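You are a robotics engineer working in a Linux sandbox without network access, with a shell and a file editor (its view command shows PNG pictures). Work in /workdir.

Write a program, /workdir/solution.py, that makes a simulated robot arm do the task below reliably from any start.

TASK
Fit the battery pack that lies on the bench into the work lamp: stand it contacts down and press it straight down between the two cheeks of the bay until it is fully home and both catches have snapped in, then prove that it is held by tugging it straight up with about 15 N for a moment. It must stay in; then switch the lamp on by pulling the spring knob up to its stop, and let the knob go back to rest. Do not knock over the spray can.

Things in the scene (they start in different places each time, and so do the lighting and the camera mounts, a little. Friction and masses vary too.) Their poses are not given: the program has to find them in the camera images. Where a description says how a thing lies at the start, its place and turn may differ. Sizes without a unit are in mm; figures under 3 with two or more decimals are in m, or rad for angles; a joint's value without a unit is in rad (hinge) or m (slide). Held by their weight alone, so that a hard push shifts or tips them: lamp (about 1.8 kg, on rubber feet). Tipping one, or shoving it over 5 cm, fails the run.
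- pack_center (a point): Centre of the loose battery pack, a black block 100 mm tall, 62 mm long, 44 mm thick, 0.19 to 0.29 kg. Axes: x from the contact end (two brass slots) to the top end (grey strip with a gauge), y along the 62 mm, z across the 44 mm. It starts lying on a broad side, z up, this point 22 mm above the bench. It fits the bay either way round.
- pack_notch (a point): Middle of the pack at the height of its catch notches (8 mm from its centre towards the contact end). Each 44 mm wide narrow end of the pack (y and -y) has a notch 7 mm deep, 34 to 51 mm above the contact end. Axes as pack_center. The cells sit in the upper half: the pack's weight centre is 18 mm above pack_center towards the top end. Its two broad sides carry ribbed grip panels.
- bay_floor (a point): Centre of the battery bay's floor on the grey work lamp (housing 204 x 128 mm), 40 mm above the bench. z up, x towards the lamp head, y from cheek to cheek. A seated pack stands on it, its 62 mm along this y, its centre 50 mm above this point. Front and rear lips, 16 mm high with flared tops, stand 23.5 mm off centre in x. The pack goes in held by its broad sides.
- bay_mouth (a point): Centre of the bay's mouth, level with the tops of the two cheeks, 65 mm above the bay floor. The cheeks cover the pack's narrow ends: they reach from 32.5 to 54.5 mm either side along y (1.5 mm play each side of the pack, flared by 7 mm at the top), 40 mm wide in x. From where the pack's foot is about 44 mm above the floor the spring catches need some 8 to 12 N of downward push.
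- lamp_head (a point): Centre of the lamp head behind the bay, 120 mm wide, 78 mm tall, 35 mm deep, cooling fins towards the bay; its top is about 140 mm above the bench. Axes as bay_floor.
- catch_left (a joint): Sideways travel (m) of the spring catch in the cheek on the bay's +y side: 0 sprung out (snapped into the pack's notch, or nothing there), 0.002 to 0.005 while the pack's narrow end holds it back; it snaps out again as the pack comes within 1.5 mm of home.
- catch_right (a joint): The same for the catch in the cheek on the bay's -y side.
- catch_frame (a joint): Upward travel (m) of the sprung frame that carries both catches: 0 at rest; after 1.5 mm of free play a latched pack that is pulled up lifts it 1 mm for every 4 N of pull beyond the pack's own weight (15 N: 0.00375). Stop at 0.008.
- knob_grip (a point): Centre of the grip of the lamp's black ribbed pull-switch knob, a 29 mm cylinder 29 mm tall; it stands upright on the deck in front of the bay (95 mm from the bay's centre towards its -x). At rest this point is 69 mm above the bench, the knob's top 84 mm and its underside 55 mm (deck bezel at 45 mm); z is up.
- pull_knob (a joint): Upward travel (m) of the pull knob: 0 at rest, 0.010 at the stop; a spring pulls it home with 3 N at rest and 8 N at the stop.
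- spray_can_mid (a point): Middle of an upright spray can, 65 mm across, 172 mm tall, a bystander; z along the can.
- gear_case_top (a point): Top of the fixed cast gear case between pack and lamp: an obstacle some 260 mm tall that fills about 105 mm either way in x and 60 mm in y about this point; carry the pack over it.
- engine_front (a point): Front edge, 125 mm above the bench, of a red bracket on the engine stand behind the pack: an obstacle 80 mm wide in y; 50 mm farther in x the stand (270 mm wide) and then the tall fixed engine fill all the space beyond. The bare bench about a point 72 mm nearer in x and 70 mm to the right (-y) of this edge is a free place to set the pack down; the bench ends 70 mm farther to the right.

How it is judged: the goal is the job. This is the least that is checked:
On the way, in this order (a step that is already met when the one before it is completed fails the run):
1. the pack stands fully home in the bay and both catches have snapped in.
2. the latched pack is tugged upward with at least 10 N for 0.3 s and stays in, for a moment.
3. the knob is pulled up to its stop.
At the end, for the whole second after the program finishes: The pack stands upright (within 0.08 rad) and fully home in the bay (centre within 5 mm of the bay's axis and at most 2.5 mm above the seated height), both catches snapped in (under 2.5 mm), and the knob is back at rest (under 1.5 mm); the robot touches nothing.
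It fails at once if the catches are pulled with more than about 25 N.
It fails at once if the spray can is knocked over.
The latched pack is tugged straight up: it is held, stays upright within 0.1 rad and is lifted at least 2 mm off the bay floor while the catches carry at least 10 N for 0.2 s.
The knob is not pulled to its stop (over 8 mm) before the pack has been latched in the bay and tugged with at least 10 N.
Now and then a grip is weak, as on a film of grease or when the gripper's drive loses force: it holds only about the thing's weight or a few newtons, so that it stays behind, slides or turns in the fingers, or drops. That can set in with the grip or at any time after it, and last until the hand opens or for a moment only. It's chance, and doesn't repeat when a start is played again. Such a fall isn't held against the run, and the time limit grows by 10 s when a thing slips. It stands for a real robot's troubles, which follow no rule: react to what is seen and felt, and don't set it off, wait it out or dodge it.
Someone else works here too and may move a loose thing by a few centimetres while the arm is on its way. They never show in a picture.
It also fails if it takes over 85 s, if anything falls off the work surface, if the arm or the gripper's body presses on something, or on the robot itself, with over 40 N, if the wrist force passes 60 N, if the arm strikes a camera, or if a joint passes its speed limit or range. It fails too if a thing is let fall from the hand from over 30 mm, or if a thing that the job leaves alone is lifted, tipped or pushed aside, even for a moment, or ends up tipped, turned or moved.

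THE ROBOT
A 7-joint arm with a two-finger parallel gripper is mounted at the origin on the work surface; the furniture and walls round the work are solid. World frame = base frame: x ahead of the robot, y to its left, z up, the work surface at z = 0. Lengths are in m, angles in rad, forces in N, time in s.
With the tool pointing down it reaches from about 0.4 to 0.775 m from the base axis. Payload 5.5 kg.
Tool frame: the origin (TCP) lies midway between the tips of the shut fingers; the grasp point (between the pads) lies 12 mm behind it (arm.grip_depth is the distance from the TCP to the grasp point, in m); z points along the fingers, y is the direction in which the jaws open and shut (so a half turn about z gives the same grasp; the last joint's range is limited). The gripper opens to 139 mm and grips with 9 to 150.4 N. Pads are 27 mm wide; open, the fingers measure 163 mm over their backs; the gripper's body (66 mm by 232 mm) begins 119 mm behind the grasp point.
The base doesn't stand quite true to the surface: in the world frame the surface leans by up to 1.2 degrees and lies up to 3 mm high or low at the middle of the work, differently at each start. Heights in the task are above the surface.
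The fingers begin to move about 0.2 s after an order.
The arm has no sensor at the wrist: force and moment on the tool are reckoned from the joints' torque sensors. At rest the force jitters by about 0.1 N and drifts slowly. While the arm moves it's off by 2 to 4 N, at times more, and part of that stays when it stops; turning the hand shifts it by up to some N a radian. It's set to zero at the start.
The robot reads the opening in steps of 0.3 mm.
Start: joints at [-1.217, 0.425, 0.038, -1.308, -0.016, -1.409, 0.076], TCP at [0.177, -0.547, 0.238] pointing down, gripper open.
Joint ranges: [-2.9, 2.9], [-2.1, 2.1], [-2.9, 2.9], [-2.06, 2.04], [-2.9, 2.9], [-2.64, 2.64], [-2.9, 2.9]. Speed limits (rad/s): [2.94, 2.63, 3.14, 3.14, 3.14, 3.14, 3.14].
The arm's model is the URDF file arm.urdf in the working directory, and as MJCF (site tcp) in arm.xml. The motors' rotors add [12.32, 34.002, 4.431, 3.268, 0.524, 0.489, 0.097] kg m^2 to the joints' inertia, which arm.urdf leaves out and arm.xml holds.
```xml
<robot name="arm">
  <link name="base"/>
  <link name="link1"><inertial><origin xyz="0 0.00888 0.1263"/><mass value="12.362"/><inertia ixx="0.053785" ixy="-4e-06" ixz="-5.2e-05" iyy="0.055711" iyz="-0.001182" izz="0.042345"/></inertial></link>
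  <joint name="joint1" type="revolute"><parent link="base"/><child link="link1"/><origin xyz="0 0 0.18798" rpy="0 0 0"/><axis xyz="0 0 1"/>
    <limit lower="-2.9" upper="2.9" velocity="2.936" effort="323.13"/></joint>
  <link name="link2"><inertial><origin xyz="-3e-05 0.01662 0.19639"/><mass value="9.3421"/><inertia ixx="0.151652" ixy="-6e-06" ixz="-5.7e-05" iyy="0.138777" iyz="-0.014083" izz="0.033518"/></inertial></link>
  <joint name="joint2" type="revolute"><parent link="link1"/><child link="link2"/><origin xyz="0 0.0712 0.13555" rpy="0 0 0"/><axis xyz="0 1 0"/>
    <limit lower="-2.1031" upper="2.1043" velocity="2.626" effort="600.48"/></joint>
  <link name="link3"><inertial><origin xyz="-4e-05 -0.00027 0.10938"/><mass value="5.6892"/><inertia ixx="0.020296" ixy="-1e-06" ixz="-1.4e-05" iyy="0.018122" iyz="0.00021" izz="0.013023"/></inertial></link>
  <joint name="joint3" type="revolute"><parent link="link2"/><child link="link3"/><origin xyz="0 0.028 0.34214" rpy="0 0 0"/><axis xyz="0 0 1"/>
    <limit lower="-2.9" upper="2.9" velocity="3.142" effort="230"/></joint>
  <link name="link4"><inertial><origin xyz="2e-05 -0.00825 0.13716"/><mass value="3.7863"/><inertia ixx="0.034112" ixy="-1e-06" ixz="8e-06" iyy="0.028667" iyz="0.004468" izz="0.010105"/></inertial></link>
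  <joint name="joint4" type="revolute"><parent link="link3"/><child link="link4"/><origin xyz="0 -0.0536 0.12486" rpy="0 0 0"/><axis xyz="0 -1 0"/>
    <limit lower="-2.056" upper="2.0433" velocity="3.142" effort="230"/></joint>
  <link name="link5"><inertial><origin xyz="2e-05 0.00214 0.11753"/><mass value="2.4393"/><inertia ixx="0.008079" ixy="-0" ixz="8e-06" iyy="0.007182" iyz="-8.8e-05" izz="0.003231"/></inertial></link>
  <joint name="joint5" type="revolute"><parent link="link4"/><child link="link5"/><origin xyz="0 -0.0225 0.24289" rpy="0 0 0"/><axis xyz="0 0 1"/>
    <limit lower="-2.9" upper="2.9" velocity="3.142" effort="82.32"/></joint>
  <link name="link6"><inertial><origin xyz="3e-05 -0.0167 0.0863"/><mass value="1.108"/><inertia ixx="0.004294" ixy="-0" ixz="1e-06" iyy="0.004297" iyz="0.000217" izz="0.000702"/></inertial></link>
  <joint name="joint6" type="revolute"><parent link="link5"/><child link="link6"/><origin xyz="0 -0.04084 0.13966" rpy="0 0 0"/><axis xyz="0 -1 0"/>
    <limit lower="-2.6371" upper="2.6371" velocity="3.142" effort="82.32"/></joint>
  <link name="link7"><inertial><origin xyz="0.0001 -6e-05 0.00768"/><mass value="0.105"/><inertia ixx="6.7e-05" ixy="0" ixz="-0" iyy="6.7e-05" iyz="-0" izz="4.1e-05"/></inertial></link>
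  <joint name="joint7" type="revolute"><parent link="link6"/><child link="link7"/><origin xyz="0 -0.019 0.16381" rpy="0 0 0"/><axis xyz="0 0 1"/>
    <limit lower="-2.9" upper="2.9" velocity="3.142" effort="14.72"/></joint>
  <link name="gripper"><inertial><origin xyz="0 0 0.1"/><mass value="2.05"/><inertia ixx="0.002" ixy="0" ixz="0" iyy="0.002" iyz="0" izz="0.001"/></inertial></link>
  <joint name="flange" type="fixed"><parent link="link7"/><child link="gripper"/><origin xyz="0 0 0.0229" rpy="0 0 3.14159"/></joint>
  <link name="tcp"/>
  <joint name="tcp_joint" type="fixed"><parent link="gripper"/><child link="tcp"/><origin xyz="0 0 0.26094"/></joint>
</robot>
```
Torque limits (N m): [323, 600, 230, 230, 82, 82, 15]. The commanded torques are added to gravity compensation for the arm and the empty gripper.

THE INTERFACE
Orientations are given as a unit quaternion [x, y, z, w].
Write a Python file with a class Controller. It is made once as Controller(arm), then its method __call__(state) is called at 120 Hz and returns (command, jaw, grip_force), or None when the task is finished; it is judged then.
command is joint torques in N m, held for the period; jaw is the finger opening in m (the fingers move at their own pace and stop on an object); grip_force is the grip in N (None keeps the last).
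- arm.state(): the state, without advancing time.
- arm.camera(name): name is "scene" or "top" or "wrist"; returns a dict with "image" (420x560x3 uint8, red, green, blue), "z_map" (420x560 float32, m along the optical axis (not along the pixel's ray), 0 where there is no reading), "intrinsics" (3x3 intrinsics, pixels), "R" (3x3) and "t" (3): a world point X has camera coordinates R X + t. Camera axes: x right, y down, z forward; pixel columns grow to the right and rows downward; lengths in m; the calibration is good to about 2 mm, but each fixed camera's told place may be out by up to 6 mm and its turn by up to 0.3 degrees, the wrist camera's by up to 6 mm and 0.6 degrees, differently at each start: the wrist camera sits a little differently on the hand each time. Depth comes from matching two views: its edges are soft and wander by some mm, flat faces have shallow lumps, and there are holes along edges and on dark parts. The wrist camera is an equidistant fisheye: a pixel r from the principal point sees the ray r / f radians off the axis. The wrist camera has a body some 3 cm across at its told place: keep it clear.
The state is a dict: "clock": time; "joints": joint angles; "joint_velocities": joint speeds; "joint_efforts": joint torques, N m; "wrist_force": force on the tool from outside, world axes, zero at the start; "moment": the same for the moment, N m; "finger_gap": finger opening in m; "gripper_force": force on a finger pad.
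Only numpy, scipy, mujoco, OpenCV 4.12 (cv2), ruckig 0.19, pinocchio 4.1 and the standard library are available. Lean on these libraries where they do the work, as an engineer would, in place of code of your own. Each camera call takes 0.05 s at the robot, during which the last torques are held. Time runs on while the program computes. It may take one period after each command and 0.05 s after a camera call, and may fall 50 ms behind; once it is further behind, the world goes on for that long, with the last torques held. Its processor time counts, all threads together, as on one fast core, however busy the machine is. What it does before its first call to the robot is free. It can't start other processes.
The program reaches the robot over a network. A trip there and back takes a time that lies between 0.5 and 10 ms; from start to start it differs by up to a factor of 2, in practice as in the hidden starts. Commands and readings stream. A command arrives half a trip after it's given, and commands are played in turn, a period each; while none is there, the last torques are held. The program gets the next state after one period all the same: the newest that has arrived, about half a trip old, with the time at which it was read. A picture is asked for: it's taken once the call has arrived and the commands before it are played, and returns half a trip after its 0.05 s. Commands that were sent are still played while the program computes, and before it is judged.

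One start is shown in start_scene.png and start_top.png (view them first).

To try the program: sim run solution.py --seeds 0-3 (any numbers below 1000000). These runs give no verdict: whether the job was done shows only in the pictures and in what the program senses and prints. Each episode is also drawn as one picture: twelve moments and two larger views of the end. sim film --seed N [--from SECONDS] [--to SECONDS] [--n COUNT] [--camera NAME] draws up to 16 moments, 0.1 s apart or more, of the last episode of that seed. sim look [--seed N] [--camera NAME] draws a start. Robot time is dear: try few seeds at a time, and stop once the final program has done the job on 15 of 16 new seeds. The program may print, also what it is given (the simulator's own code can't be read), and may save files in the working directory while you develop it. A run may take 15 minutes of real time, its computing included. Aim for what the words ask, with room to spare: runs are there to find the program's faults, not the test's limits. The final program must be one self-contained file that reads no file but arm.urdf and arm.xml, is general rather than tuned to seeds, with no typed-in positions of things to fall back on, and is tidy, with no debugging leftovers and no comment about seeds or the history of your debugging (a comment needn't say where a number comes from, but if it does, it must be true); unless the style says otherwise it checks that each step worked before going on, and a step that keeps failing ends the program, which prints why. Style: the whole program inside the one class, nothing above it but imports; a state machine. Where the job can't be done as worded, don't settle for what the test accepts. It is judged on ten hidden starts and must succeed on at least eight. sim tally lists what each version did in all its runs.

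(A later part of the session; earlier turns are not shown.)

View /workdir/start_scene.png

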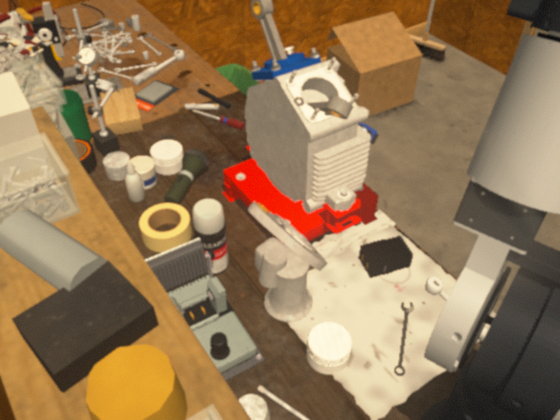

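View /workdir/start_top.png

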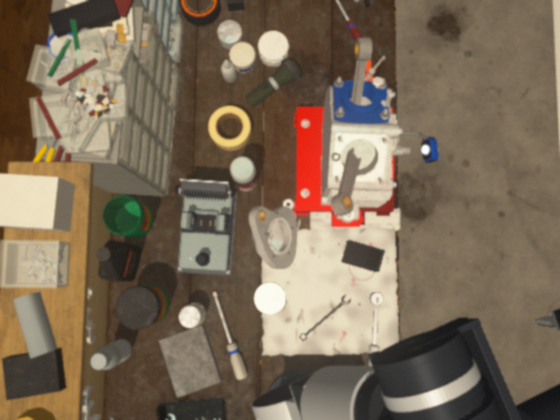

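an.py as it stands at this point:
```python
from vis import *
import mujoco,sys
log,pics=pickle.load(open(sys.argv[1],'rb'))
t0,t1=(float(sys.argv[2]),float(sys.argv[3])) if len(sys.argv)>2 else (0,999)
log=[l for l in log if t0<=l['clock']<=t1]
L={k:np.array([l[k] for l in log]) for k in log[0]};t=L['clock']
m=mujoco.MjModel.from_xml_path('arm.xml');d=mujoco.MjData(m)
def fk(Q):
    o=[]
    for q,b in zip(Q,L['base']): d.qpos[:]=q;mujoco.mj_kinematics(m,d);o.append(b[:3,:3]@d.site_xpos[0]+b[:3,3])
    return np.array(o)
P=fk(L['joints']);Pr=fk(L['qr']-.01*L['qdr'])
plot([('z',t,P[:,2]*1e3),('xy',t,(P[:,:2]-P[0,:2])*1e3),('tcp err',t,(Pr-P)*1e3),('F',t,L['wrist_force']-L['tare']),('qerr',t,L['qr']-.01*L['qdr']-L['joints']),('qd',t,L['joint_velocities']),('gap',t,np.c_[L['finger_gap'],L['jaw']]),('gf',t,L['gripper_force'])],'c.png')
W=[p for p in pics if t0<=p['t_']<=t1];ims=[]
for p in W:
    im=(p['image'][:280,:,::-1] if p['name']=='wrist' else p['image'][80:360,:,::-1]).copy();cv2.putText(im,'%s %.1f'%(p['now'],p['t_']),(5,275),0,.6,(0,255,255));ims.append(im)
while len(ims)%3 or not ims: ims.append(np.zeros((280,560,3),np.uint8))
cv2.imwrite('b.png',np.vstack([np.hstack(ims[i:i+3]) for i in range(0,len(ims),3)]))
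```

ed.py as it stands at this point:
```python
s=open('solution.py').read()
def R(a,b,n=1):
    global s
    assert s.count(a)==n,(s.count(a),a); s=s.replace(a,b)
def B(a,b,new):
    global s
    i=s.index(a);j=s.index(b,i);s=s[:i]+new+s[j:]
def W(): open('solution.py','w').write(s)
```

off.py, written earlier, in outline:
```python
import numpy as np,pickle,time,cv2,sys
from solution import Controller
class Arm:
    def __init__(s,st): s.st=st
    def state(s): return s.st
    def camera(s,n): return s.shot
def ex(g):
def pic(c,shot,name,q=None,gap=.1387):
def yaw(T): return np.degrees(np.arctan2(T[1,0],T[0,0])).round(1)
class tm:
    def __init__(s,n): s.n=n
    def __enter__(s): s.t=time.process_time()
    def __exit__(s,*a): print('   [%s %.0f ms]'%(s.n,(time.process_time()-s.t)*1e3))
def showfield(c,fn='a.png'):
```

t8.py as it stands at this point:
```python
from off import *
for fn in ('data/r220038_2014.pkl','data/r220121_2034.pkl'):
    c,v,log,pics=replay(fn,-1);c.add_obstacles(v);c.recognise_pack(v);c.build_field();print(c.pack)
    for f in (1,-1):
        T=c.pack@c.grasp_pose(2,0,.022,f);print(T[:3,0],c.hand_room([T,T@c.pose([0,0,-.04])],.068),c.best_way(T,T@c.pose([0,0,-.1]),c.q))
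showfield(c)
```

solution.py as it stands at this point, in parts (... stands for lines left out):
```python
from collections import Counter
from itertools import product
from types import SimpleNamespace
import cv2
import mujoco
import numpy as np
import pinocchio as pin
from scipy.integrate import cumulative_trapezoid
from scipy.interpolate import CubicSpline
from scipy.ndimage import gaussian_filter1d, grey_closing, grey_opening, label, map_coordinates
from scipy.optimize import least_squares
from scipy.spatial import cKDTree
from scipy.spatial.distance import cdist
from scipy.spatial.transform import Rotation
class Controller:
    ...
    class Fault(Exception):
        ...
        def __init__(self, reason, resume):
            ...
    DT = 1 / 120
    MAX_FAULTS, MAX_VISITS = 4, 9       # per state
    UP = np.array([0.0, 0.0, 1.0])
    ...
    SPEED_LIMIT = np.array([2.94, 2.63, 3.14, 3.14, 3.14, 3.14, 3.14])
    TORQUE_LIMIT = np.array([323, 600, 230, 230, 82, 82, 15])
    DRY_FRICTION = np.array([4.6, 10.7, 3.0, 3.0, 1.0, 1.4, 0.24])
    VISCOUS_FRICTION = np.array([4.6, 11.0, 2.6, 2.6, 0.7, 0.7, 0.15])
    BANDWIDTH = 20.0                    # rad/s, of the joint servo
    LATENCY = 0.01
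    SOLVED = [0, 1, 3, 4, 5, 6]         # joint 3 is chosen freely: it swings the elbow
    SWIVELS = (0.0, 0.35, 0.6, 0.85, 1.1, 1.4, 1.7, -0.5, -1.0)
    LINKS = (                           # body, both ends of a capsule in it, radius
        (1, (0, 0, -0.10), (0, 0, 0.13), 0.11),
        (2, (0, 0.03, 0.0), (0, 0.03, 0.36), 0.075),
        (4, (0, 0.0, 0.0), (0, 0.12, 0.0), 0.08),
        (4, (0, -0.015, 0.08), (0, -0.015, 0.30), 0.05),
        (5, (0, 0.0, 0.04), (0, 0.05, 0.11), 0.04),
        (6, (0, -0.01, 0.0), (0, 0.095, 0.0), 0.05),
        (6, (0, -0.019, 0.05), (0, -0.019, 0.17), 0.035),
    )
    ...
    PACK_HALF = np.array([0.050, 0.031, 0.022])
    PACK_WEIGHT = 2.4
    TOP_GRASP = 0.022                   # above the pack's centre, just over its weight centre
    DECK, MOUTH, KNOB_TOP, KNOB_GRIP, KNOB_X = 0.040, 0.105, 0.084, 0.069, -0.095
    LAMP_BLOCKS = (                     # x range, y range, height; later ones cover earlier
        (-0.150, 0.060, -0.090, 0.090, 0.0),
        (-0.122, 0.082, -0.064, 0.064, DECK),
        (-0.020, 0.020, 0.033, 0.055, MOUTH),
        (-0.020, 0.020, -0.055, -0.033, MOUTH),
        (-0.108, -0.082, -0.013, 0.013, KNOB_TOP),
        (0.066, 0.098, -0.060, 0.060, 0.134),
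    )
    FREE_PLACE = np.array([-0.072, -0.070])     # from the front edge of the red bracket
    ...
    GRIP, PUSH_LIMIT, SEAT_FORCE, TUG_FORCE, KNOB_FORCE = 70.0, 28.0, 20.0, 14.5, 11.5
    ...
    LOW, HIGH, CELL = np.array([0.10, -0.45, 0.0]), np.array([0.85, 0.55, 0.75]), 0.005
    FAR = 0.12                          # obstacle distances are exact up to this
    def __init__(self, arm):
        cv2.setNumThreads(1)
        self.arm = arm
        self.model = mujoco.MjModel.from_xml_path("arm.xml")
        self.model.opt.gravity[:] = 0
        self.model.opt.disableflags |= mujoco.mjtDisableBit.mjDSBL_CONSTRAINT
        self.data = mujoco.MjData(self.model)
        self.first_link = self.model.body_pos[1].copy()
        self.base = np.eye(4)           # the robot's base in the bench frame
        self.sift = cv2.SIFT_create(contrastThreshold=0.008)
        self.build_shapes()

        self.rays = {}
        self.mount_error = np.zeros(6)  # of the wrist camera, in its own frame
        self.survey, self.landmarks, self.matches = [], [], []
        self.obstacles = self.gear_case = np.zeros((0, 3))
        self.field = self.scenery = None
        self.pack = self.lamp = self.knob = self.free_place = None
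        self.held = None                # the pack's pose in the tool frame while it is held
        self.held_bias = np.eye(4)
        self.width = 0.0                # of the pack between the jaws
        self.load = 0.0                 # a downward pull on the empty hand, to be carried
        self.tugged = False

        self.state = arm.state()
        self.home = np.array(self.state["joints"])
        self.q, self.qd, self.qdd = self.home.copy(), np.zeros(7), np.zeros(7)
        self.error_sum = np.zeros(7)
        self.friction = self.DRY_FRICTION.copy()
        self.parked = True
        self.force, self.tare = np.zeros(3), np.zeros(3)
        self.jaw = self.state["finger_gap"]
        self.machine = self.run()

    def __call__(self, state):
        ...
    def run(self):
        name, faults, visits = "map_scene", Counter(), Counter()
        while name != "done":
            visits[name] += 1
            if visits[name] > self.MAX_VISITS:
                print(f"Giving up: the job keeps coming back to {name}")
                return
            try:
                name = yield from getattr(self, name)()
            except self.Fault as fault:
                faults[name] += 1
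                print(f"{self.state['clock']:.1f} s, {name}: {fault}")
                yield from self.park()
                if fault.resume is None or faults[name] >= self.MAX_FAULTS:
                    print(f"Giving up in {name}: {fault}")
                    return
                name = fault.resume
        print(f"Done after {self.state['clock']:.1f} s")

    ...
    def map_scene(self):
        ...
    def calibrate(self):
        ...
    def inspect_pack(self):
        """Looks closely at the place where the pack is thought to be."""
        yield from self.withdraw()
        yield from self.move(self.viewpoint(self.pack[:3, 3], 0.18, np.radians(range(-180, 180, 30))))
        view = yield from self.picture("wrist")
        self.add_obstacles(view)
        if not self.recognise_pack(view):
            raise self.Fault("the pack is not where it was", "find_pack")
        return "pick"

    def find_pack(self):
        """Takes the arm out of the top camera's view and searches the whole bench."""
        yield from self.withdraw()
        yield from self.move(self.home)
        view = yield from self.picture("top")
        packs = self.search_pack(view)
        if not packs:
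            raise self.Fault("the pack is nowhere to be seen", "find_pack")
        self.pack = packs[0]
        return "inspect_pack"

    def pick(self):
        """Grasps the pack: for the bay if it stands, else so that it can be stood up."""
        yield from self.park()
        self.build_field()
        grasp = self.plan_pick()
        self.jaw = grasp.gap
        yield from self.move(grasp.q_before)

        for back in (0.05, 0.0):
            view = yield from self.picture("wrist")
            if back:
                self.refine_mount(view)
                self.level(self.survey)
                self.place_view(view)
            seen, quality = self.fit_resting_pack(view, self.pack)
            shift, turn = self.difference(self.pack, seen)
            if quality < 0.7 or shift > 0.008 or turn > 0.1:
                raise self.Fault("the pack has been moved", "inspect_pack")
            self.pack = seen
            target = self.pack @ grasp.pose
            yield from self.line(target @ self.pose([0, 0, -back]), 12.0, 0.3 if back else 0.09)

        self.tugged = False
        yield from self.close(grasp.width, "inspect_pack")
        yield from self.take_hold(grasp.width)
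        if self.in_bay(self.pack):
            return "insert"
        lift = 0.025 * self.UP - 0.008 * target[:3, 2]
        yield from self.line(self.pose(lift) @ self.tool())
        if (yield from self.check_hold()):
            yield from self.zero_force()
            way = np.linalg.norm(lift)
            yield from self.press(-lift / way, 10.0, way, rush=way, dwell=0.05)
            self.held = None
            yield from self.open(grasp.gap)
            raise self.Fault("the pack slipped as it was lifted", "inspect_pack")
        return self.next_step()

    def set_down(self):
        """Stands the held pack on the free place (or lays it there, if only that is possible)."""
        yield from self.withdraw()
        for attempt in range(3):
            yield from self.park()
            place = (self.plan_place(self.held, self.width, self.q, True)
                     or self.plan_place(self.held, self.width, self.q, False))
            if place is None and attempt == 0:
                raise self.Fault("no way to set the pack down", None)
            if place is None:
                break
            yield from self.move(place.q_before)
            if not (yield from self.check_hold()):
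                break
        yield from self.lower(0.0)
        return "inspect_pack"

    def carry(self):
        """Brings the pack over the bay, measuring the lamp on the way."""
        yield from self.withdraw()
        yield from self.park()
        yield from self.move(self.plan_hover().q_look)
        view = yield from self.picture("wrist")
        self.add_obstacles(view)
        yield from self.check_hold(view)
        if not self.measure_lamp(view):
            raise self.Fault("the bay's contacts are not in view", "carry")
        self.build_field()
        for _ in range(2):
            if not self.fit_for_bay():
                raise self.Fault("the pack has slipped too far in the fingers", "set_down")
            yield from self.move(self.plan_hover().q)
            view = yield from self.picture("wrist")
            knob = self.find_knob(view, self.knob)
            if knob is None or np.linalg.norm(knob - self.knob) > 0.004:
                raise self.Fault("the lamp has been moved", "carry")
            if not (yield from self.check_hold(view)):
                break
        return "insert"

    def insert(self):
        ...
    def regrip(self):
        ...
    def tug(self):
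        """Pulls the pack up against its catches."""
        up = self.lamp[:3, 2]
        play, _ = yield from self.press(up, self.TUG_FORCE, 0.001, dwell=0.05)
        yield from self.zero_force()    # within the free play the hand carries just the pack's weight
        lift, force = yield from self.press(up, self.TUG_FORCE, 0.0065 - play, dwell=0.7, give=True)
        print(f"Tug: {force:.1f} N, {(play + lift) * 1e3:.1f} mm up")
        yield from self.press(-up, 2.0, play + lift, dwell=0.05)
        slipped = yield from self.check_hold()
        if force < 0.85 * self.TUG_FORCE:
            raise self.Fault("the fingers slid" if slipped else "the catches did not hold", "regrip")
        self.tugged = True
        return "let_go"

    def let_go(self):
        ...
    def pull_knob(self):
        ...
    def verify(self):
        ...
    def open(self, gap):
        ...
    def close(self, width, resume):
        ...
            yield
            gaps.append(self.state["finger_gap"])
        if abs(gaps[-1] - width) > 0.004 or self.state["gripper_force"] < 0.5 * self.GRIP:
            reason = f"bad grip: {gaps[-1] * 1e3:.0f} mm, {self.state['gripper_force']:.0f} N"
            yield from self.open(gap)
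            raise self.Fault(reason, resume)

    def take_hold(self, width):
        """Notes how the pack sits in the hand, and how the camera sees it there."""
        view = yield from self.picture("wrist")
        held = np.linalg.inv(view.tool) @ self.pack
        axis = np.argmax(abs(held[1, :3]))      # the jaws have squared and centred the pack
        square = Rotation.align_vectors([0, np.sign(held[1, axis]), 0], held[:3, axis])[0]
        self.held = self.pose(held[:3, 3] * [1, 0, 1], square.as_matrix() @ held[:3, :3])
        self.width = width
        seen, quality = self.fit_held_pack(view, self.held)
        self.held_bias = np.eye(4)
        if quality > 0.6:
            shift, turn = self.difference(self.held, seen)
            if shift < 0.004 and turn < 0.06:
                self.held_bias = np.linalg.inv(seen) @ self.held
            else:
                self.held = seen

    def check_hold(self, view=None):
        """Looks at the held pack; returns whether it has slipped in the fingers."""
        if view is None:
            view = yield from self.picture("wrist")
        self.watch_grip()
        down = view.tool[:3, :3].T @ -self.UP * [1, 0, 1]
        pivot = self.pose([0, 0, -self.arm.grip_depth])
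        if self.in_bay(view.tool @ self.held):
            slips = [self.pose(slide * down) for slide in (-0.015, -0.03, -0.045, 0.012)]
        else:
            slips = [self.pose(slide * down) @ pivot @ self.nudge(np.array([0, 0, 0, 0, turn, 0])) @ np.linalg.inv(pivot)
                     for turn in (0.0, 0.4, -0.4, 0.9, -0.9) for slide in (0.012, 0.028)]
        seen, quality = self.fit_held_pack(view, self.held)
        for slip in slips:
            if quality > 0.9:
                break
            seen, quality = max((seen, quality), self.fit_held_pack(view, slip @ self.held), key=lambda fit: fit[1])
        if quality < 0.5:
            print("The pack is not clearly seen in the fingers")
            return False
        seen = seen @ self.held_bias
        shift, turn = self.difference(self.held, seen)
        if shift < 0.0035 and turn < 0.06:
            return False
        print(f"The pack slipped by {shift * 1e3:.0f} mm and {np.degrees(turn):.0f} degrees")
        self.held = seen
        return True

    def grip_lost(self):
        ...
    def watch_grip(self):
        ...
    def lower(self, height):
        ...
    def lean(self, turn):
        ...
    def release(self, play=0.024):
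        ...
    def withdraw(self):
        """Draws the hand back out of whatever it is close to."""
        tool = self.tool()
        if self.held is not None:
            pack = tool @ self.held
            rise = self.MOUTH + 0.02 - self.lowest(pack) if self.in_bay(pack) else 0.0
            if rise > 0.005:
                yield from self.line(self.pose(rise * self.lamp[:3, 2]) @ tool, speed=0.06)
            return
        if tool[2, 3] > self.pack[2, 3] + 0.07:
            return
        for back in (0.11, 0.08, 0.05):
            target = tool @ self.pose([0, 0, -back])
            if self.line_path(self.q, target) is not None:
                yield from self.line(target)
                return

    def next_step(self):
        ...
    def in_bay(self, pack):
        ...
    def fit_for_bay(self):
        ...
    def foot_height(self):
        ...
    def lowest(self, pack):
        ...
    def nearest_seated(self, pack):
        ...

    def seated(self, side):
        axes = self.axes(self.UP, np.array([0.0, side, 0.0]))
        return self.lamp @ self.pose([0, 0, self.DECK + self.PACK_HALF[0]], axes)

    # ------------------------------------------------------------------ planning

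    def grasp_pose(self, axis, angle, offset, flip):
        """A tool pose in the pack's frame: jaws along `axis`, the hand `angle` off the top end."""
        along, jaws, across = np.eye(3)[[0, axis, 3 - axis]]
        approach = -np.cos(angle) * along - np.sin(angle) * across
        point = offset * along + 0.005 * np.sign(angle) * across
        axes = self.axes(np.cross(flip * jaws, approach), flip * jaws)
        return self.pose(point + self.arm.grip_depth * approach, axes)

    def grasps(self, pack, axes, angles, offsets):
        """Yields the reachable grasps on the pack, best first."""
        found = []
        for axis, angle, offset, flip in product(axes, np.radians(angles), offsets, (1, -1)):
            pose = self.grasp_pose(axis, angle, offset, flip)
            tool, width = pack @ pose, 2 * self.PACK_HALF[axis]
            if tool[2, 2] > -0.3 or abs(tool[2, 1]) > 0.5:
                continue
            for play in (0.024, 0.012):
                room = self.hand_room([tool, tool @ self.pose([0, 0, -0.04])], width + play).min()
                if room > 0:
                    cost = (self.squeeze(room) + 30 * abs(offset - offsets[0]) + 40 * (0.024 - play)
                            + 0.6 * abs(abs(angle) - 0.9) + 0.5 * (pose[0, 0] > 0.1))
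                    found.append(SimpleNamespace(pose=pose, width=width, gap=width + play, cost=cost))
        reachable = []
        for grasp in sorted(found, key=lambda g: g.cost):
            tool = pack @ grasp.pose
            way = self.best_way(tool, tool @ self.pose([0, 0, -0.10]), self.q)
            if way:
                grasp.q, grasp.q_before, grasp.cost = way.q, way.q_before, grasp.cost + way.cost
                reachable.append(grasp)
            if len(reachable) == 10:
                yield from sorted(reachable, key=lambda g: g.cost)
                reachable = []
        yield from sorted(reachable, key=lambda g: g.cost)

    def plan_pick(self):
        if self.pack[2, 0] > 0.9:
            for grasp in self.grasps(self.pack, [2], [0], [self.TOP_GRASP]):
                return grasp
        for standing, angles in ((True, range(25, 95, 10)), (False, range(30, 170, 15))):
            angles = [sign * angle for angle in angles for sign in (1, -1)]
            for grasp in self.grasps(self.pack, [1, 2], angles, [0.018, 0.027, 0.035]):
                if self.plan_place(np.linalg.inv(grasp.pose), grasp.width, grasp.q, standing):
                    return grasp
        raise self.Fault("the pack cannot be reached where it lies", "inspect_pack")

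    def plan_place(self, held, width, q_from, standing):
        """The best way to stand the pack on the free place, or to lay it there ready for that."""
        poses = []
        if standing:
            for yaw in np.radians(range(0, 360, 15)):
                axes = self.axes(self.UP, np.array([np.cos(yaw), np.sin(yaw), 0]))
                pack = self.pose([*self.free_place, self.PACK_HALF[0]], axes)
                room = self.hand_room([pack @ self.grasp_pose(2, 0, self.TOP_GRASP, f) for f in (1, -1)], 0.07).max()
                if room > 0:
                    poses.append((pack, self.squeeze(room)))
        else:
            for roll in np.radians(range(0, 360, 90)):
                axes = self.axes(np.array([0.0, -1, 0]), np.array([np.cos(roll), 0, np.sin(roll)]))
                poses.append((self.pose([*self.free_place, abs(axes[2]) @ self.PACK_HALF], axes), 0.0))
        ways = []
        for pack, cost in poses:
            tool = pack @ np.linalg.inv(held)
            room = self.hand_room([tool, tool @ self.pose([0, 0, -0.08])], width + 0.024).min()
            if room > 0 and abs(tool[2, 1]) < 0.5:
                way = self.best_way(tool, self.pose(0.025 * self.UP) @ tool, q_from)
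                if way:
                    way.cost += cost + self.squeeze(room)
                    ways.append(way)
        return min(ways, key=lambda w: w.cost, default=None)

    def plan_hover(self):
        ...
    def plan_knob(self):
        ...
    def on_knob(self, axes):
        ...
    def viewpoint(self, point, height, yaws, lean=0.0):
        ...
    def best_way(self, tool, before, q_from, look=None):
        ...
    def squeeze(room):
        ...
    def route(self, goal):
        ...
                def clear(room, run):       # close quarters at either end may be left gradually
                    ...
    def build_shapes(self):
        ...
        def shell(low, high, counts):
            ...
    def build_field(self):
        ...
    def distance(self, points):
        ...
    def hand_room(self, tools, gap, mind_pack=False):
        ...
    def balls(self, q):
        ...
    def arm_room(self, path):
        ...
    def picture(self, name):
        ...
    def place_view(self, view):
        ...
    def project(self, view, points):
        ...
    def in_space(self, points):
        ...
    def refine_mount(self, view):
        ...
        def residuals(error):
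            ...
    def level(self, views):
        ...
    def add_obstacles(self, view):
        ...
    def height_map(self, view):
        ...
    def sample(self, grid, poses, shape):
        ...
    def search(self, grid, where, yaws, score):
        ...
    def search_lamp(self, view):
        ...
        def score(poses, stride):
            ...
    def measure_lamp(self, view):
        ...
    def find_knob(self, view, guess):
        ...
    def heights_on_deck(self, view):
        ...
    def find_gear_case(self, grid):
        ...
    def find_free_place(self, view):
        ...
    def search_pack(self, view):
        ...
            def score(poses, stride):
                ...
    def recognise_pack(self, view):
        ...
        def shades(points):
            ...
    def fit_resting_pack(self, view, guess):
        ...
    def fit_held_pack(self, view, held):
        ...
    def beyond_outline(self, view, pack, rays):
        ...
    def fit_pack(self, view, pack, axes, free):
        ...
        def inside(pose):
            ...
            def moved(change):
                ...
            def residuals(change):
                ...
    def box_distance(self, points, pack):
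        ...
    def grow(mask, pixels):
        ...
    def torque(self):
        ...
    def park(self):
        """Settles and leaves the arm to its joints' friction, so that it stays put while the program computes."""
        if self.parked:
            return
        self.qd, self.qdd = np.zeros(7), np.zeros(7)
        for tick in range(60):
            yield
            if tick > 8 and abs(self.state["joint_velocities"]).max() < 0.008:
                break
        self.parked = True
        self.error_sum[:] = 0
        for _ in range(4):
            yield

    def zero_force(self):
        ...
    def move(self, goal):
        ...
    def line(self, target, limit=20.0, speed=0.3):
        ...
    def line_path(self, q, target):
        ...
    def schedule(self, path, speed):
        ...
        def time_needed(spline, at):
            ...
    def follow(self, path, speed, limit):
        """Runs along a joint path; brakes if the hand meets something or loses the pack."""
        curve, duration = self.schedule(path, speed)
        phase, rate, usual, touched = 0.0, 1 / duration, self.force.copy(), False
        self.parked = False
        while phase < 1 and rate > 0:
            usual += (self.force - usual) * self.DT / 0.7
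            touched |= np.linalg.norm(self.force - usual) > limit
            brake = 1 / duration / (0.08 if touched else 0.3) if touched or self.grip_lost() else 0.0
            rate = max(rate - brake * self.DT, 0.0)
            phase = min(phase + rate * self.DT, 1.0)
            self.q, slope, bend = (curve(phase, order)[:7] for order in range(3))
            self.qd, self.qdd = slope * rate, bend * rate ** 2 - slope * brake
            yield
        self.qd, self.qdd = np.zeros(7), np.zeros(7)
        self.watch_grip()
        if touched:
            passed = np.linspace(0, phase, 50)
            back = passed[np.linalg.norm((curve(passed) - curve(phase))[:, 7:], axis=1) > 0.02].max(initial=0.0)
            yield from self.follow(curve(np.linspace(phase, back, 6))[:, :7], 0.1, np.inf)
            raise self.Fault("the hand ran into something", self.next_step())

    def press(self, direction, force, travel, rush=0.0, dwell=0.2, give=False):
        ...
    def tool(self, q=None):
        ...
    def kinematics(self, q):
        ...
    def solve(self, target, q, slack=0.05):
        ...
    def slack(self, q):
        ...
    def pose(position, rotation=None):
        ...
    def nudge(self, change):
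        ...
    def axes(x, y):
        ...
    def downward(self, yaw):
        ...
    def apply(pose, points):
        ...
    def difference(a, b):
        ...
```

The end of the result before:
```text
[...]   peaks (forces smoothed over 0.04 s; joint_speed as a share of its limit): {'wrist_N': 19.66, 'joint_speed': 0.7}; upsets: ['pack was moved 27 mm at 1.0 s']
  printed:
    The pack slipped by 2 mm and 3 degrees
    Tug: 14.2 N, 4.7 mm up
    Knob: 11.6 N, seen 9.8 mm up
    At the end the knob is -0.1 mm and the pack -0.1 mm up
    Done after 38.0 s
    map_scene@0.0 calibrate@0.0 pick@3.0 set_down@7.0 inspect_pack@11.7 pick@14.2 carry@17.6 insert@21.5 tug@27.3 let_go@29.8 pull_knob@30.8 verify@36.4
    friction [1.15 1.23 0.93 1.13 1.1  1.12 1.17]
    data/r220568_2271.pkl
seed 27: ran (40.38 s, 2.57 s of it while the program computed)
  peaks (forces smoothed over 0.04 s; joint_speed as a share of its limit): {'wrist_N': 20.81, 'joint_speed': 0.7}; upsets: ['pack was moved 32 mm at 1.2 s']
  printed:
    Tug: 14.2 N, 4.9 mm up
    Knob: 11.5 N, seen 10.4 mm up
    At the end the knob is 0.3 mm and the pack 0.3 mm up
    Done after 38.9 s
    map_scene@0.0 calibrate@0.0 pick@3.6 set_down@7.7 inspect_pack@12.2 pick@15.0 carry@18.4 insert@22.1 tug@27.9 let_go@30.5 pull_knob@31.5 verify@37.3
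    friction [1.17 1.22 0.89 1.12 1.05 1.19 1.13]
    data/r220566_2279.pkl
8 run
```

```bash
cd /workdir; cat > inj.py <<'E'
Dev=Controller
class Controller(Dev):
    t_inj=None
    def inject(s,r):
        T=s.tool(s.state['joints']);t=s.state['clock']
        if s.t_inj is None and (COND): s.t_inj=t;print('INJECT',t,T[:3,3]);s.w=s.state['finger_gap']
        if s.t_inj is not None and t<s.t_inj+DUR and s.jaw==0: return r[0],s.w+.002,r[2]
        return r
E
mk(){ (cat solution.py devtail.py; sed "s/COND/$2/; s/DUR/$3/" inj.py) > i_$1.py; }
declare -f mk > mk.sh
mk turn "s.now=='set_down' and s.q[6]>-1.5" .4
mk early "s.now=='carry' and T[2,3]>.10" .3
mk ins "s.now=='insert' and s.held is not None and s.foot_height()<.047" 3
mk tug "s.now=='tug' and s.held is not None and s.foot_height()>.0005" 1.5
for p in turn:11 early:13 ins:15 tug:20; do sim run i_${p%:*}.py --seeds ${p#*:} ; done
```

```text
seed 11: ran (39.06 s, 1.98 s of it while the program computed)
  peaks (forces smoothed over 0.04 s; joint_speed as a share of its limit): {'wrist_N': 18.32, 'joint_speed': 0.7}
  printed:
    INJECT 7.4167 [ 0.3788 -0.1349  0.0603]
    The pack slipped by 5 mm and 8 degrees
    Tug: 14.1 N, 4.8 mm up
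    Knob: 11.2 N, seen 9.7 mm up
    At the end the knob is -0.7 mm and the pack -0.2 mm up
    Done after 37.6 s
    map_scene@0.0 calibrate@0.0 pick@2.8 set_down@6.8 inspect_pack@11.7 pick@14.0 carry@17.3 insert@21.0 tug@26.7 let_go@29.3 pull_knob@30.3 verify@36.0
    friction [1.13 1.22 0.91 1.12 1.07 1.17 1.12]
    data/r220870_2373.pkl
seed 11 drawn, picture: /workdir/pics/film_31_11.png
1 run
seed 13: ran (25.23 s, 2.83 s of it while the program computed)
  peaks (forces smoothed over 0.04 s; joint_speed as a share of its limit): {'wrist_N': 11.23, 'joint_speed': 0.7}; upsets: ['pack was moved 32 mm at 0.9 s']
  printed:
    INJECT 16.8833 [ 0.3973 -0.1747  0.1013]
    17.8 s, carry: the pack fell out of the fingers
    21.4 s, pick: the pack cannot be reached where it lies
    22.2 s, pick: the pack cannot be reached where it lies
    22.9 s, pick: the pack cannot be reached where it lies
    23.6 s, pick: the pack cannot be reached where it lies
    Giving up in pick: the pack cannot be reached where it lies
    map_scene@0.0 calibrate@0.0 pick@2.8 set_down@7.0 inspect_pack@10.9 pick@13.2 carry@16.6 find_pack@17.9 inspect_pack@19.3 pick@21.4 inspect_pack@21.4 pick@22.2 inspect_pack@22.2 pick@22.9 inspect_pack@22.9 pick@23.6
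    friction [1.13 1.13 0.95 1.05 1.03 1.11 1.03]
    data/r220954_2393.pkl
seed 13 drawn, picture: /workdir/pics/film_32_13.png
1 run
seed 15: ran (44.1 s, 2.03 s of it while the program computed)
  peaks (forces smoothed over 0.04 s; joint_speed as a share of its limit): {'wrist_N': 20.09, 'joint_speed': 0.7}
  printed:
    INJECT 21.9083 [0.5417 0.2487 0.1472]
    The pack slipped by 43 mm and 1 degrees
    26.4 s, insert: the fingers slid while pressing
    Tug: 13.6 N, 6.3 mm up
    Knob: 9.9 N, seen 9.7 mm up
    At the end the knob is -0.6 mm and the pack -0.4 mm up
    Done after 42.5 s
    map_scene@0.0 calibrate@0.0 pick@3.0 set_down@7.1 inspect_pack@11.3 pick@13.5 carry@16.8 insert@20.0 regrip@26.4 insert@27.6 tug@31.5 let_go@34.4 pull_knob@35.4 verify@40.9
    friction [1.18 1.21 0.92 1.11 1.06 1.19 1.08]
    data/r221103_2413.pkl
seed 15 drawn, picture: /workdir/pics/film_33_15.png
1 run
seed 20: ran (42.49 s, 1.98 s of it while the program computed)
  peaks (forces smoothed over 0.04 s; joint_speed as a share of its limit): {'wrist_N': 20.94, 'joint_speed': 0.7}; upsets: ['pack was moved 26 mm at 0.9 s']
  printed:
    INJECT 26.5083 [0.4927 0.2672 0.1009]
    Tug: -2.6 N, 6.5 mm up
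    The pack slipped by 7 mm and 0 degrees
    28.0 s, tug: the fingers slid
    Tug: 14.2 N, 4.8 mm up
    Knob: 10.4 N, seen 9.8 mm up
    At the end the knob is 0.1 mm and the pack -0.1 mm up
    Done after 41.0 s
    map_scene@0.0 calibrate@0.0 pick@3.0 set_down@7.3 inspect_pack@11.5 pick@13.5 carry@16.8 insert@20.3 tug@26.0 regrip@28.0 insert@29.2 tug@30.0 let_go@32.6 pull_knob@33.6 verify@39.4
    friction [1.14 1.22 0.9  1.14 1.07 1.19 1.13]
    data/r221270_2432.pkl
seed 20 drawn, picture: /workdir/pics/film_34_20.png
1 run
```

```bash
cd /workdir; tail -8 data/r220954_2393.txt; echo; tail -20 data/r221103_2413.txt|cut -c1-150; python an.py data/r220954_2393.pkl 16 30; cp b.png a.png;python an.py data/r221103_2413.pkl 26 43
```

View /workdir/a.png

View /workdir/c.png

```text
  14.3 pick rest fit [ 0.3993 -0.1765  0.0487] [ 0.4384 -0.1441  0.1309] 0.2 deg q 1.00 [ 0. -0.  1.]
  14.8 pick rest fit [ 0.3987 -0.1765  0.0488] [-0.5872  0.0061  0.0637] 0.5 deg q 1.00 [ 0. -0.  1.]
  16.1 pick held fit [ 0.4116 -0.     -0.4547] 0.5 deg q 1.00
  16.6 pick held fit [ 0.2981  0.     -0.3528] 0.4 deg q 1.00
  21.4 inspect_pack rest fit [ 0.187  -0.0804  0.023 ] [-2.9576 -1.4108 -1.0089] 0.0 deg q 0.97 [0.68 0.73 0.  ]
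  22.2 inspect_pack rest fit [ 0.1866 -0.0799  0.0232] [-2.3524  0.0704 -0.9547] 1.1 deg q 0.98 [0.68 0.73 0.  ]
  22.9 inspect_pack rest fit [ 0.1865 -0.0796  0.0233] [-2.5152 -0.6297 -0.7219] 1.6 deg q 0.97 [0.69 0.73 0.  ]
  23.6 inspect_pack rest fit [ 0.1865 -0.0799  0.0234] [-4.5493  0.0666 -0.6823] 1.6 deg q 0.97 [0.69 0.72 0.  ]
  20.0 carry knob [ 0.3434  0.3207 -0.2641]
  20.0 carry held fit [-0.0449  0.     -0.0116] 0.4 deg q 1.00
  22.9 insert press 28.0 N max 55.0 mm -> 54.8 mm 3.7 N [-0.1409  0.0413] foot 30.1
  25.8 insert press 20.0 N max 35.2 mm -> 35.1 mm 8.0 N [ 0.1303 -0.311 ] foot -5.2
  26.3 insert press 2.0 N max 0.0 mm -> -0.8 mm 2.7 N [-0.1293  0.2251] foot -4.0
  26.4 insert held fit [ -1.3501   0.     -43.1205] 0.0 deg q 1.00
  27.6 regrip held fit [-0.7352  0.     -3.0579] 0.0 deg q 1.00
  28.7 insert press 28.0 N max 9.0 mm -> 8.8 mm 0.2 N [-0.2018 -0.4823] foot 30.4
  31.2 insert press 20.0 N max 35.4 mm -> 33.7 mm 20.6 N [0.2268 0.1414] foot -3.7
  31.4 insert press 2.0 N max 0.0 mm -> -0.3 mm 1.4 N [-0.1914 -0.0944] foot -3.2
  31.5 insert held fit [-1.0867  0.     -3.1079] 0.0 deg q 1.00
  31.8 tug press 14.5 N max 1.0 mm -> 0.8 mm 2.9 N [-0.085   0.0369] foot -2.2
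  33.5 tug press 14.5 N max 5.7 mm -> 5.6 mm 13.6 N [0.0049 1.1164] foot 3.4
  34.2 tug press 2.0 N max 6.3 mm -> 5.1 mm 1.5 N [-0.0972 -1.0278] foot -1.9
  34.4 tug held fit [-1.0337  0.     -3.077 ] 0.0 deg q 1.00
  36.6 pull_knob knob [-1.6115  0.3311 -0.2811]
  39.8 pull_knob press 11.5 N max 10.8 mm -> 10.7 mm 9.9 N [ 0.1661 -0.0412] 
  40.6 pull_knob press 1.0 N max 10.7 mm -> 10.5 mm -3.9 N [-0.2898 -0.0122] 
  42.5 verify knob [-0.7032  2.515  -1.6315]
  42.5 verify lamp False [ 0.543   0.25   -0.0006] -18.8 [0.4524 0.2832 0.0824] mount [ 5.8032  0.869   6.0705 10.0576  4.1644  0.9316] [42, 51, 53, 2
```

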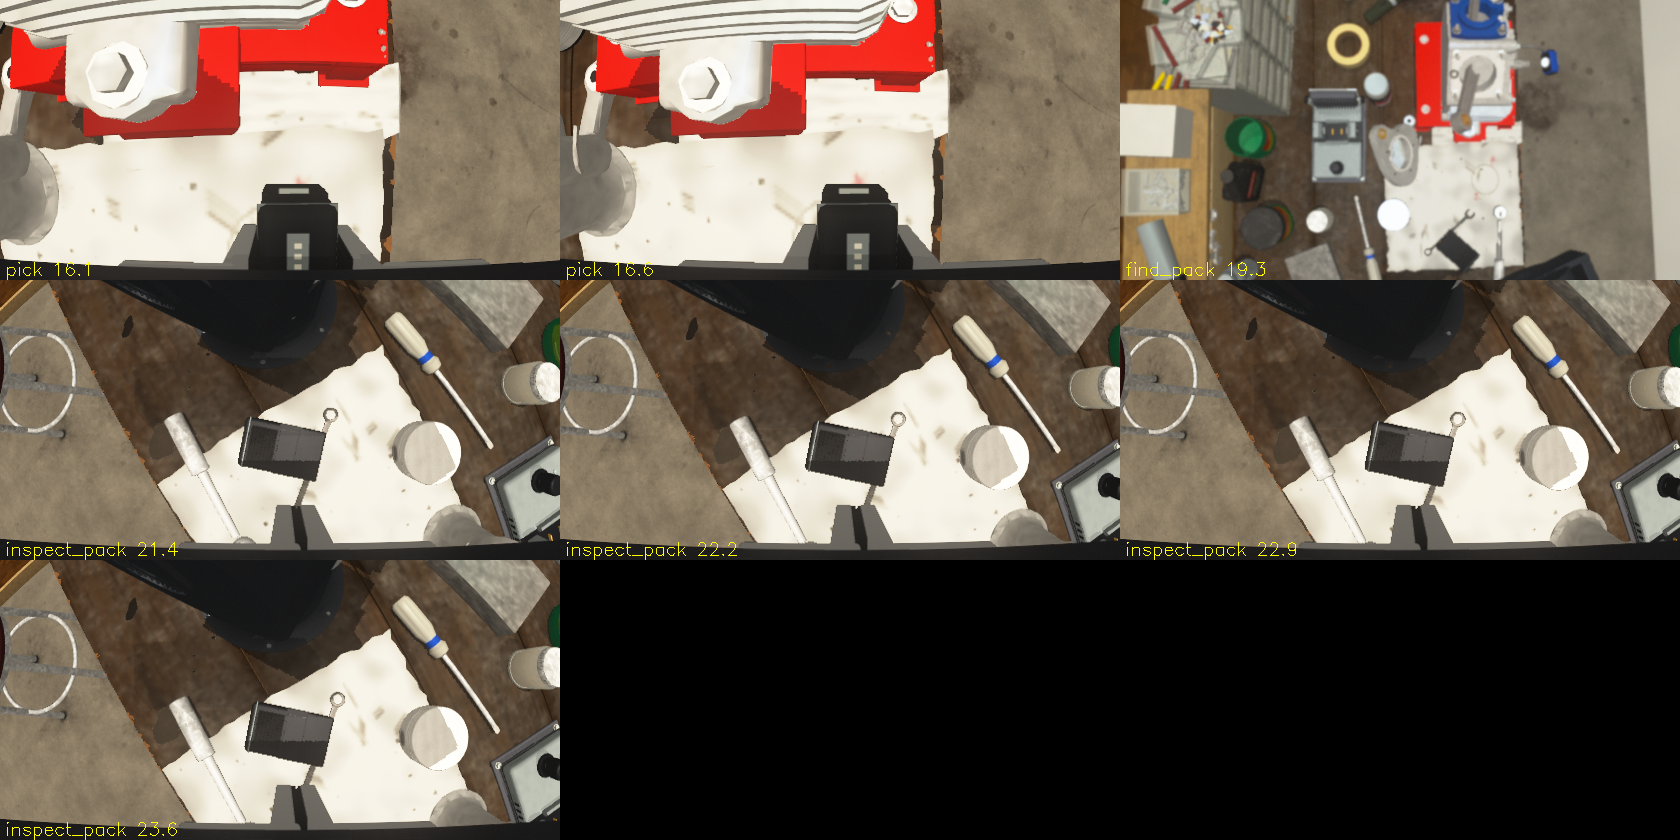

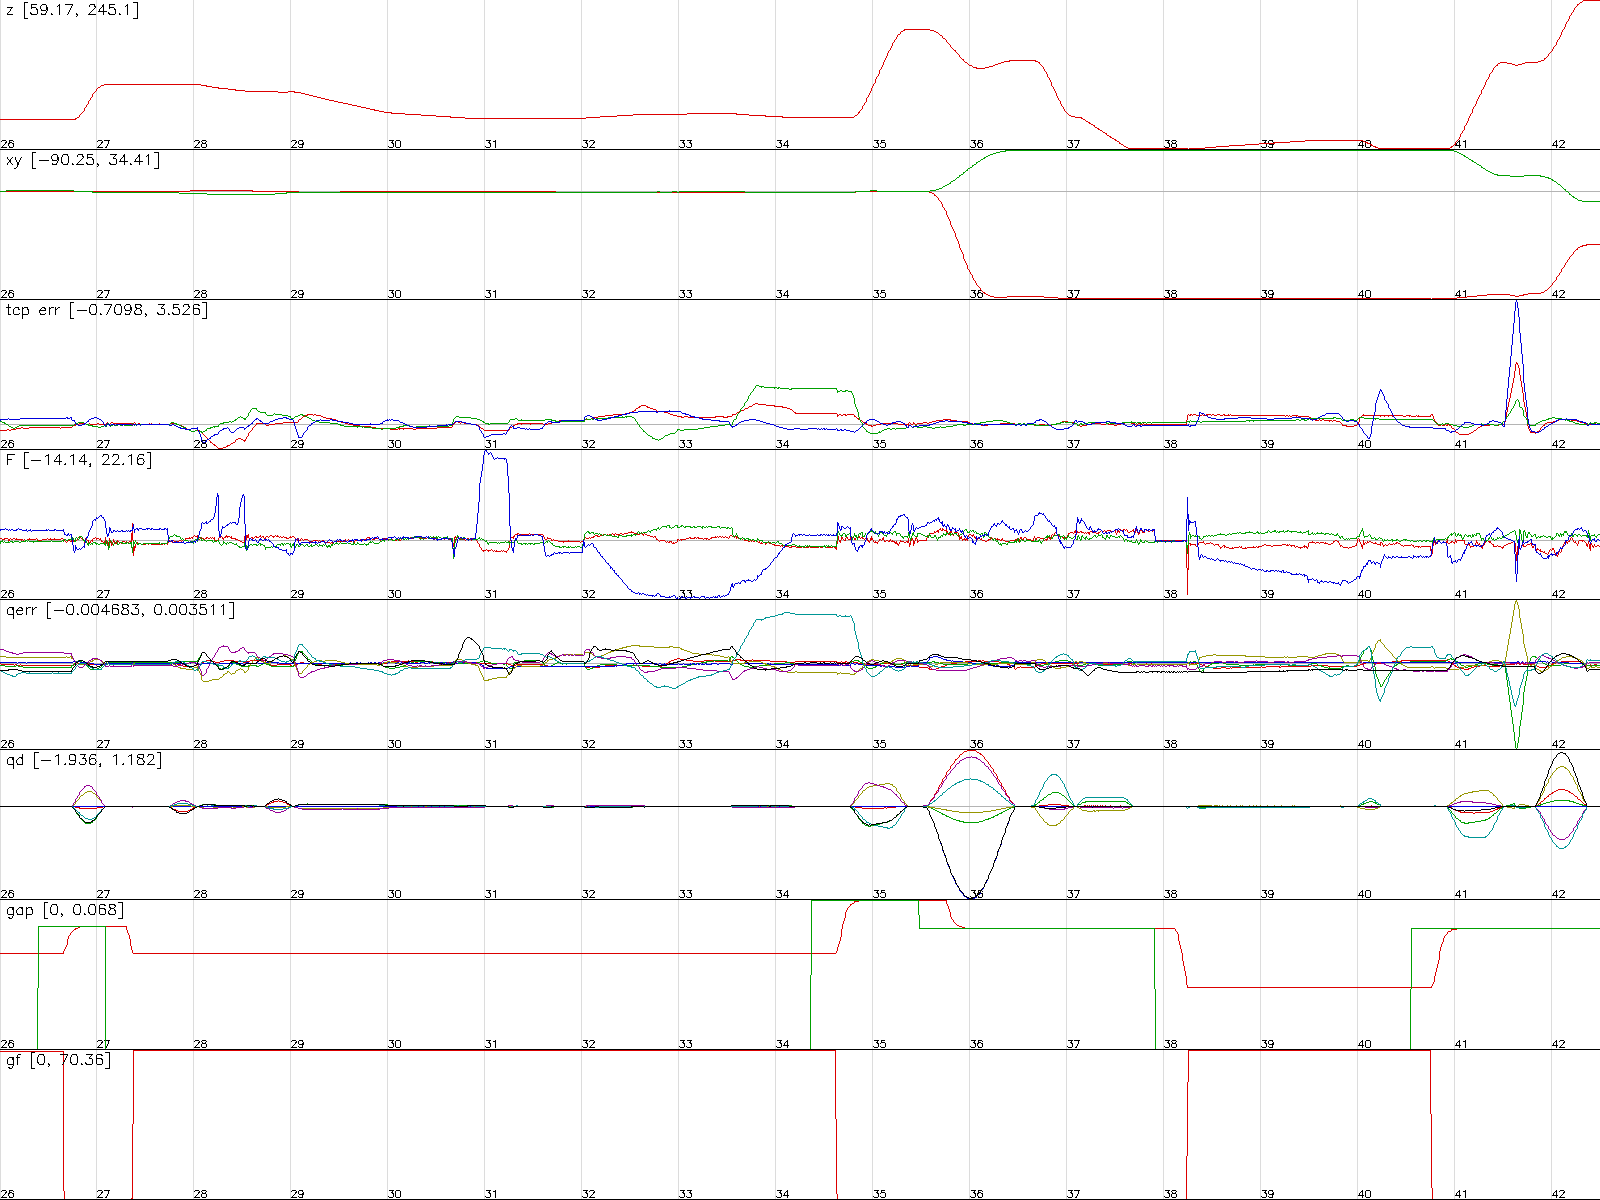

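```bash
cd /workdir; python - <<'E'
from ed import *
R("""        self.qd, self.qdd = np.zeros(7), np.zeros(7)
        self.watch_grip()
        if touched:
            passed = np.linspace(0, phase, 50)
            back = passed[np.linalg.norm((curve(passed) - curve(phase))[:, 7:], axis=1) > 0.02].max(initial=0.0)
            yield from self.follow(curve(np.linspace(phase, back, 6))[:, :7], 0.1, np.inf)
""","""        if not touched:
            yield from self.park()
        self.watch_grip()
        if touched:
            passed = np.linspace(0, phase, 50)
            back = passed[np.linalg.norm((curve(passed) - curve(phase))[:, 7:], axis=1) > 0.02].max(initial=0.0)
            yield from self.follow(curve(np.linspace(phase, back, 6))[:, :7], 0.1, np.inf)
""")
R("""        yield from self.park()
        yield from self.follow(self.route(goal), 0.7, 20.0)""","""        yield from self.follow(self.route(goal), 0.7 if self.held is None else 0.35, 20.0)""")
R('''        """Draws the hand back out of whatever it is close to."""
''','''        """Draws the hand back out of whatever it is close to."""
        yield from self.park()
''')
R("""        yield from self.withdraw()
        yield from self.park()
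""","""        yield from self.withdraw()
""",2)
R("""        for attempt in range(3):
            yield from self.park()
""","""        for attempt in range(3):
""")
R("""        yield from self.park()
        self.build_field()
        grasp""","""        self.build_field()
        grasp""")
R("        self.held_bias = np.eye(4)\n        self.width = 0.0","        self.width = 0.0")
B("    def take_hold","    def check_hold",'''    def take_hold(self, width):
        """Notes how the pack sits in the hand, now that the jaws have squared and centred it."""
        held = np.linalg.inv(self.tool(self.state["joints"])) @ self.pack
        axis = np.argmax(abs(held[1, :3]))
        square = Rotation.align_vectors([0, np.sign(held[1, axis]), 0], held[:3, axis])[0]
        self.held = self.pose(held[:3, 3] * [1, 0, 1], square.as_matrix() @ held[:3, :3])
        self.width = width
        yield from self.check_hold()

''')
R("        seen = seen @ self.held_bias\n","")
R("""        if self.in_bay(view.tool @ self.held):
            slips""","""        in_bay = self.in_bay(view.tool @ self.held)
        if in_bay:
            slips""")
R("if shift < 0.0035 and turn < 0.06:","if shift < (0.0025 if in_bay else 0.004) and turn < 0.07:")
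R("if force < 0.85 * self.TUG_FORCE:","if force < 0.78 * self.TUG_FORCE:")
B("    def grasp_pose","    def grasps",'''    def grasp_pose(self, axis, angle, offset, flip):
        """A tool pose in the pack's frame: jaws along `axis`, the hand `angle` off the top end.

        With the jaws on the pack's two ends the angle counts from a narrow side instead.
        """
        jaws = np.eye(3)[axis]
        along, across = np.delete(np.eye(3), axis, 0)
        approach = -np.cos(angle) * along - np.sin(angle) * across
        point = offset * along * (axis != 0) + 0.005 * np.sign(angle) * across
        axes = self.axes(np.cross(flip * jaws, approach), flip * jaws)
        return self.pose(point + self.arm.grip_depth * approach, axes)

''')
B("        for standing, angles in","        raise self.Fault(\"the pack cannot",'''        for standing, axes, angles, offsets in (
                (True, [1, 2], range(25, 95, 10), [0.018, 0.027, 0.035]),
                (False, [1, 2], range(30, 170, 10), [0.018, 0.0, 0.035]),
                (False, [0], range(0, 190, 10), [0.0])):
            angles = [sign * angle for angle in angles for sign in (1, -1)]
            for grasp in self.grasps(self.pack, axes, angles, offsets):
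                if self.plan_place(np.linalg.inv(grasp.pose), grasp.width, grasp.q, standing):
                    return grasp
''')
R("""            for roll in np.radians(range(0, 360, 90)):
                axes = self.axes(np.array([0.0, -1, 0]), np.array([np.cos(roll), 0, np.sin(roll)]))
""","""            for yaw, roll in product(np.radians([-60, -90, -120, -150]), np.radians(range(0, 360, 90))):
                axes = pin.exp3(yaw * self.UP) @ pin.exp3(np.array([roll, 0, 0]))     # top end to the open side
""")
R("if room > 0 and abs(tool[2, 1]) < 0.5:","if room > 0 and abs(tool[2, 1]) < 0.2:")
W()
E
cat > t10.py <<'E'
from off import *
import pinocchio as pin
c,v,log,pics=replay('data/r220476_2229.pkl',2);c.pack=pics[3]['pack'];c.build_field();q0=c.q.copy();tmax=0
def tr(x,y,a,roll=0):
    global tmax
    R=pin.exp3(np.radians([0,0,a]))@pin.exp3(np.radians([roll,0,0]));c.pack=c.pose([x,y,abs(R[2])@c.PACK_HALF-.0015],R);c.held=None;c.q=q0
    if c.distance(c.apply(c.pack,c.pack_shell)).min()<.004: return ' '
    t=time.process_time()
    try: g=c.plan_pick()
    except c.Fault: return '.'
    finally: tmax=max(tmax,time.process_time()-t)
    c.jaw=g.gap
    try:
        c.route(g.q_before);T=c.pack@g.pose
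        if c.line_path(g.q_before,T) is None: return 'l'
        P=c.line_path(g.q,c.pose(.025*c.UP-.008*T[:3,2])@T)
        if P is None: return 'u'
        c.q=P[-1];c.held=np.linalg.inv(g.pose);c.width=g.width;c.jaw=0;c.state['finger_gap']=g.width
        p=c.plan_place(c.held,g.width,c.q,True);k='S' if p else 'L';p=p or c.plan_place(c.held,g.width,c.q,False);c.route(p.q_before)
    except c.Fault: return 'r'
    return k if g.width<.09 else '0'
print('start range, yaw -95..-165')
for x in (.455,.435,.415,.395,.375,.355):
    print(x,' | '.join(''.join(tr(x,y,a) for a in range(-95,-170,-14)) for y in (-.085,-.11,-.14,-.17,-.2)),flush=True)
print(tmax);print('drops')
for x in (.42,.35,.28,.2):
    print(x,' | '.join(''.join(tr(x,y,a) for a in range(0,360,45)) for y in (-.04,-.11,-.18)),'  ',' | '.join(''.join(tr(x,y,a,90) for a in range(0,360,45)) for y in (-.11,)),flush=True)
print(tmax)
E
OMP_NUM_THREADS=1 timeout 1500 python t10.py
python - <<'E'
import pickle,numpy as np
for f in('r219967_1966','r220121_2034','r219649_1733'):
    log=pickle.load(open(f'data/{f}.pkl','rb'))[0];last=None
    for l in log:
        k=(l['now'],round(l['gripper_force']/8)*8,l['jaw']==0)
        if k!=last and l['jaw']==0 and l['gripper_force']>1: print(f,l['clock'],k,l['finger_gap'])
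        last=k
E
```

```text
start range, yaw -95..-165
0.455        |        |        |        |  S    
0.435        |        |        |        | SSSSSS
0.415 .S     | .S     | SS     | SS SSS | SSSSSS
0.395 SSSSS. | SSSSSS | SSSSSS | SSSSSS | SSSSSS
0.375 SSSSS. | SSSSSS | SSSSSS | SSSSSS | SSSSSS
0.355 SSSSL. | SSSSSL | SSSSSS | SS  SS | S0S   
1.5065007660000003
drops
0.42   .   .  |   0   0  |  L00 SS0      0   S 
0.35 . . . S  | SL0LLSSS |   0L  0S    SL0LLSSr
0.28 0...0.S. | SS.00SSS |             SSLLLSSS
0.2 .0.....S | S0...0SS |             S0...0SS
2.6661503450000055
r219967_1966 9.1083 ('pick', 56, True) 0.061698
r219967_1966 9.1167 ('pick', 72, True) 0.061698
r219967_1966 9.775 ('set_down', 72, True) 0.061698
r219967_1966 19.7167 ('pick', 48, True) 0.043680000000000004
r219967_1966 19.725 ('pick', 72, True) 0.043680000000000004
r219967_1966 19.9667 ('pick', 16, True) 0.043953000000000006
r220121_2034 7.1833 ('pick', 56, True) 0.061698
r220121_2034 7.1917 ('pick', 72, True) 0.061698
r220121_2034 7.4333 ('pick', 16, True) 0.061971000000000005
r220121_2034 7.4667 ('pick', 8, True) 0.061971000000000005
r220121_2034 17.1583 ('pick', 48, True) 0.061698
r220121_2034 17.1667 ('pick', 72, True) 0.061698
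r220121_2034 17.8167 ('set_down', 72, True) 0.061698
r219649_1733 6.575 ('pick', 56, True) 0.061698
r219649_1733 6.5833 ('pick', 72, True) 0.061698
r219649_1733 7.2417 ('set_down', 72, True) 0.061698
r219649_1733 16.775 ('pick', 64, True) 0.043953000000000006
r219649_1733 16.7833 ('pick', 72, True) 0.043680000000000004
r219649_1733 17.1417 ('pick', 64, True) 0.043680000000000004
r219649_1733 17.15 ('pick', 56, True) 0.043680000000000004
r219649_1733 17.1667 ('pick', 48, True) 0.043680000000000004
r219649_1733 17.4417 ('carry', 48, True) 0.043953000000000006
r219649_1733 21.35 ('insert', 48, True) 0.043953000000000006
r219649_1733 23.6417 ('insert', 72, True) 0.043680000000000004
r219649_1733 27.6917 ('regrip', 72, True) 0.043680000000000004
r219649_1733 27.9 ('insert', 72, True) 0.043680000000000004
r219649_1733 29.3167 ('tug', 72, True) 0.043680000000000004
r219649_1733 35.95 ('pull_knob', 48, True) 0.028119
r219649_1733 35.9583 ('pull_knob', 72, True) 0.027846000000000003
```

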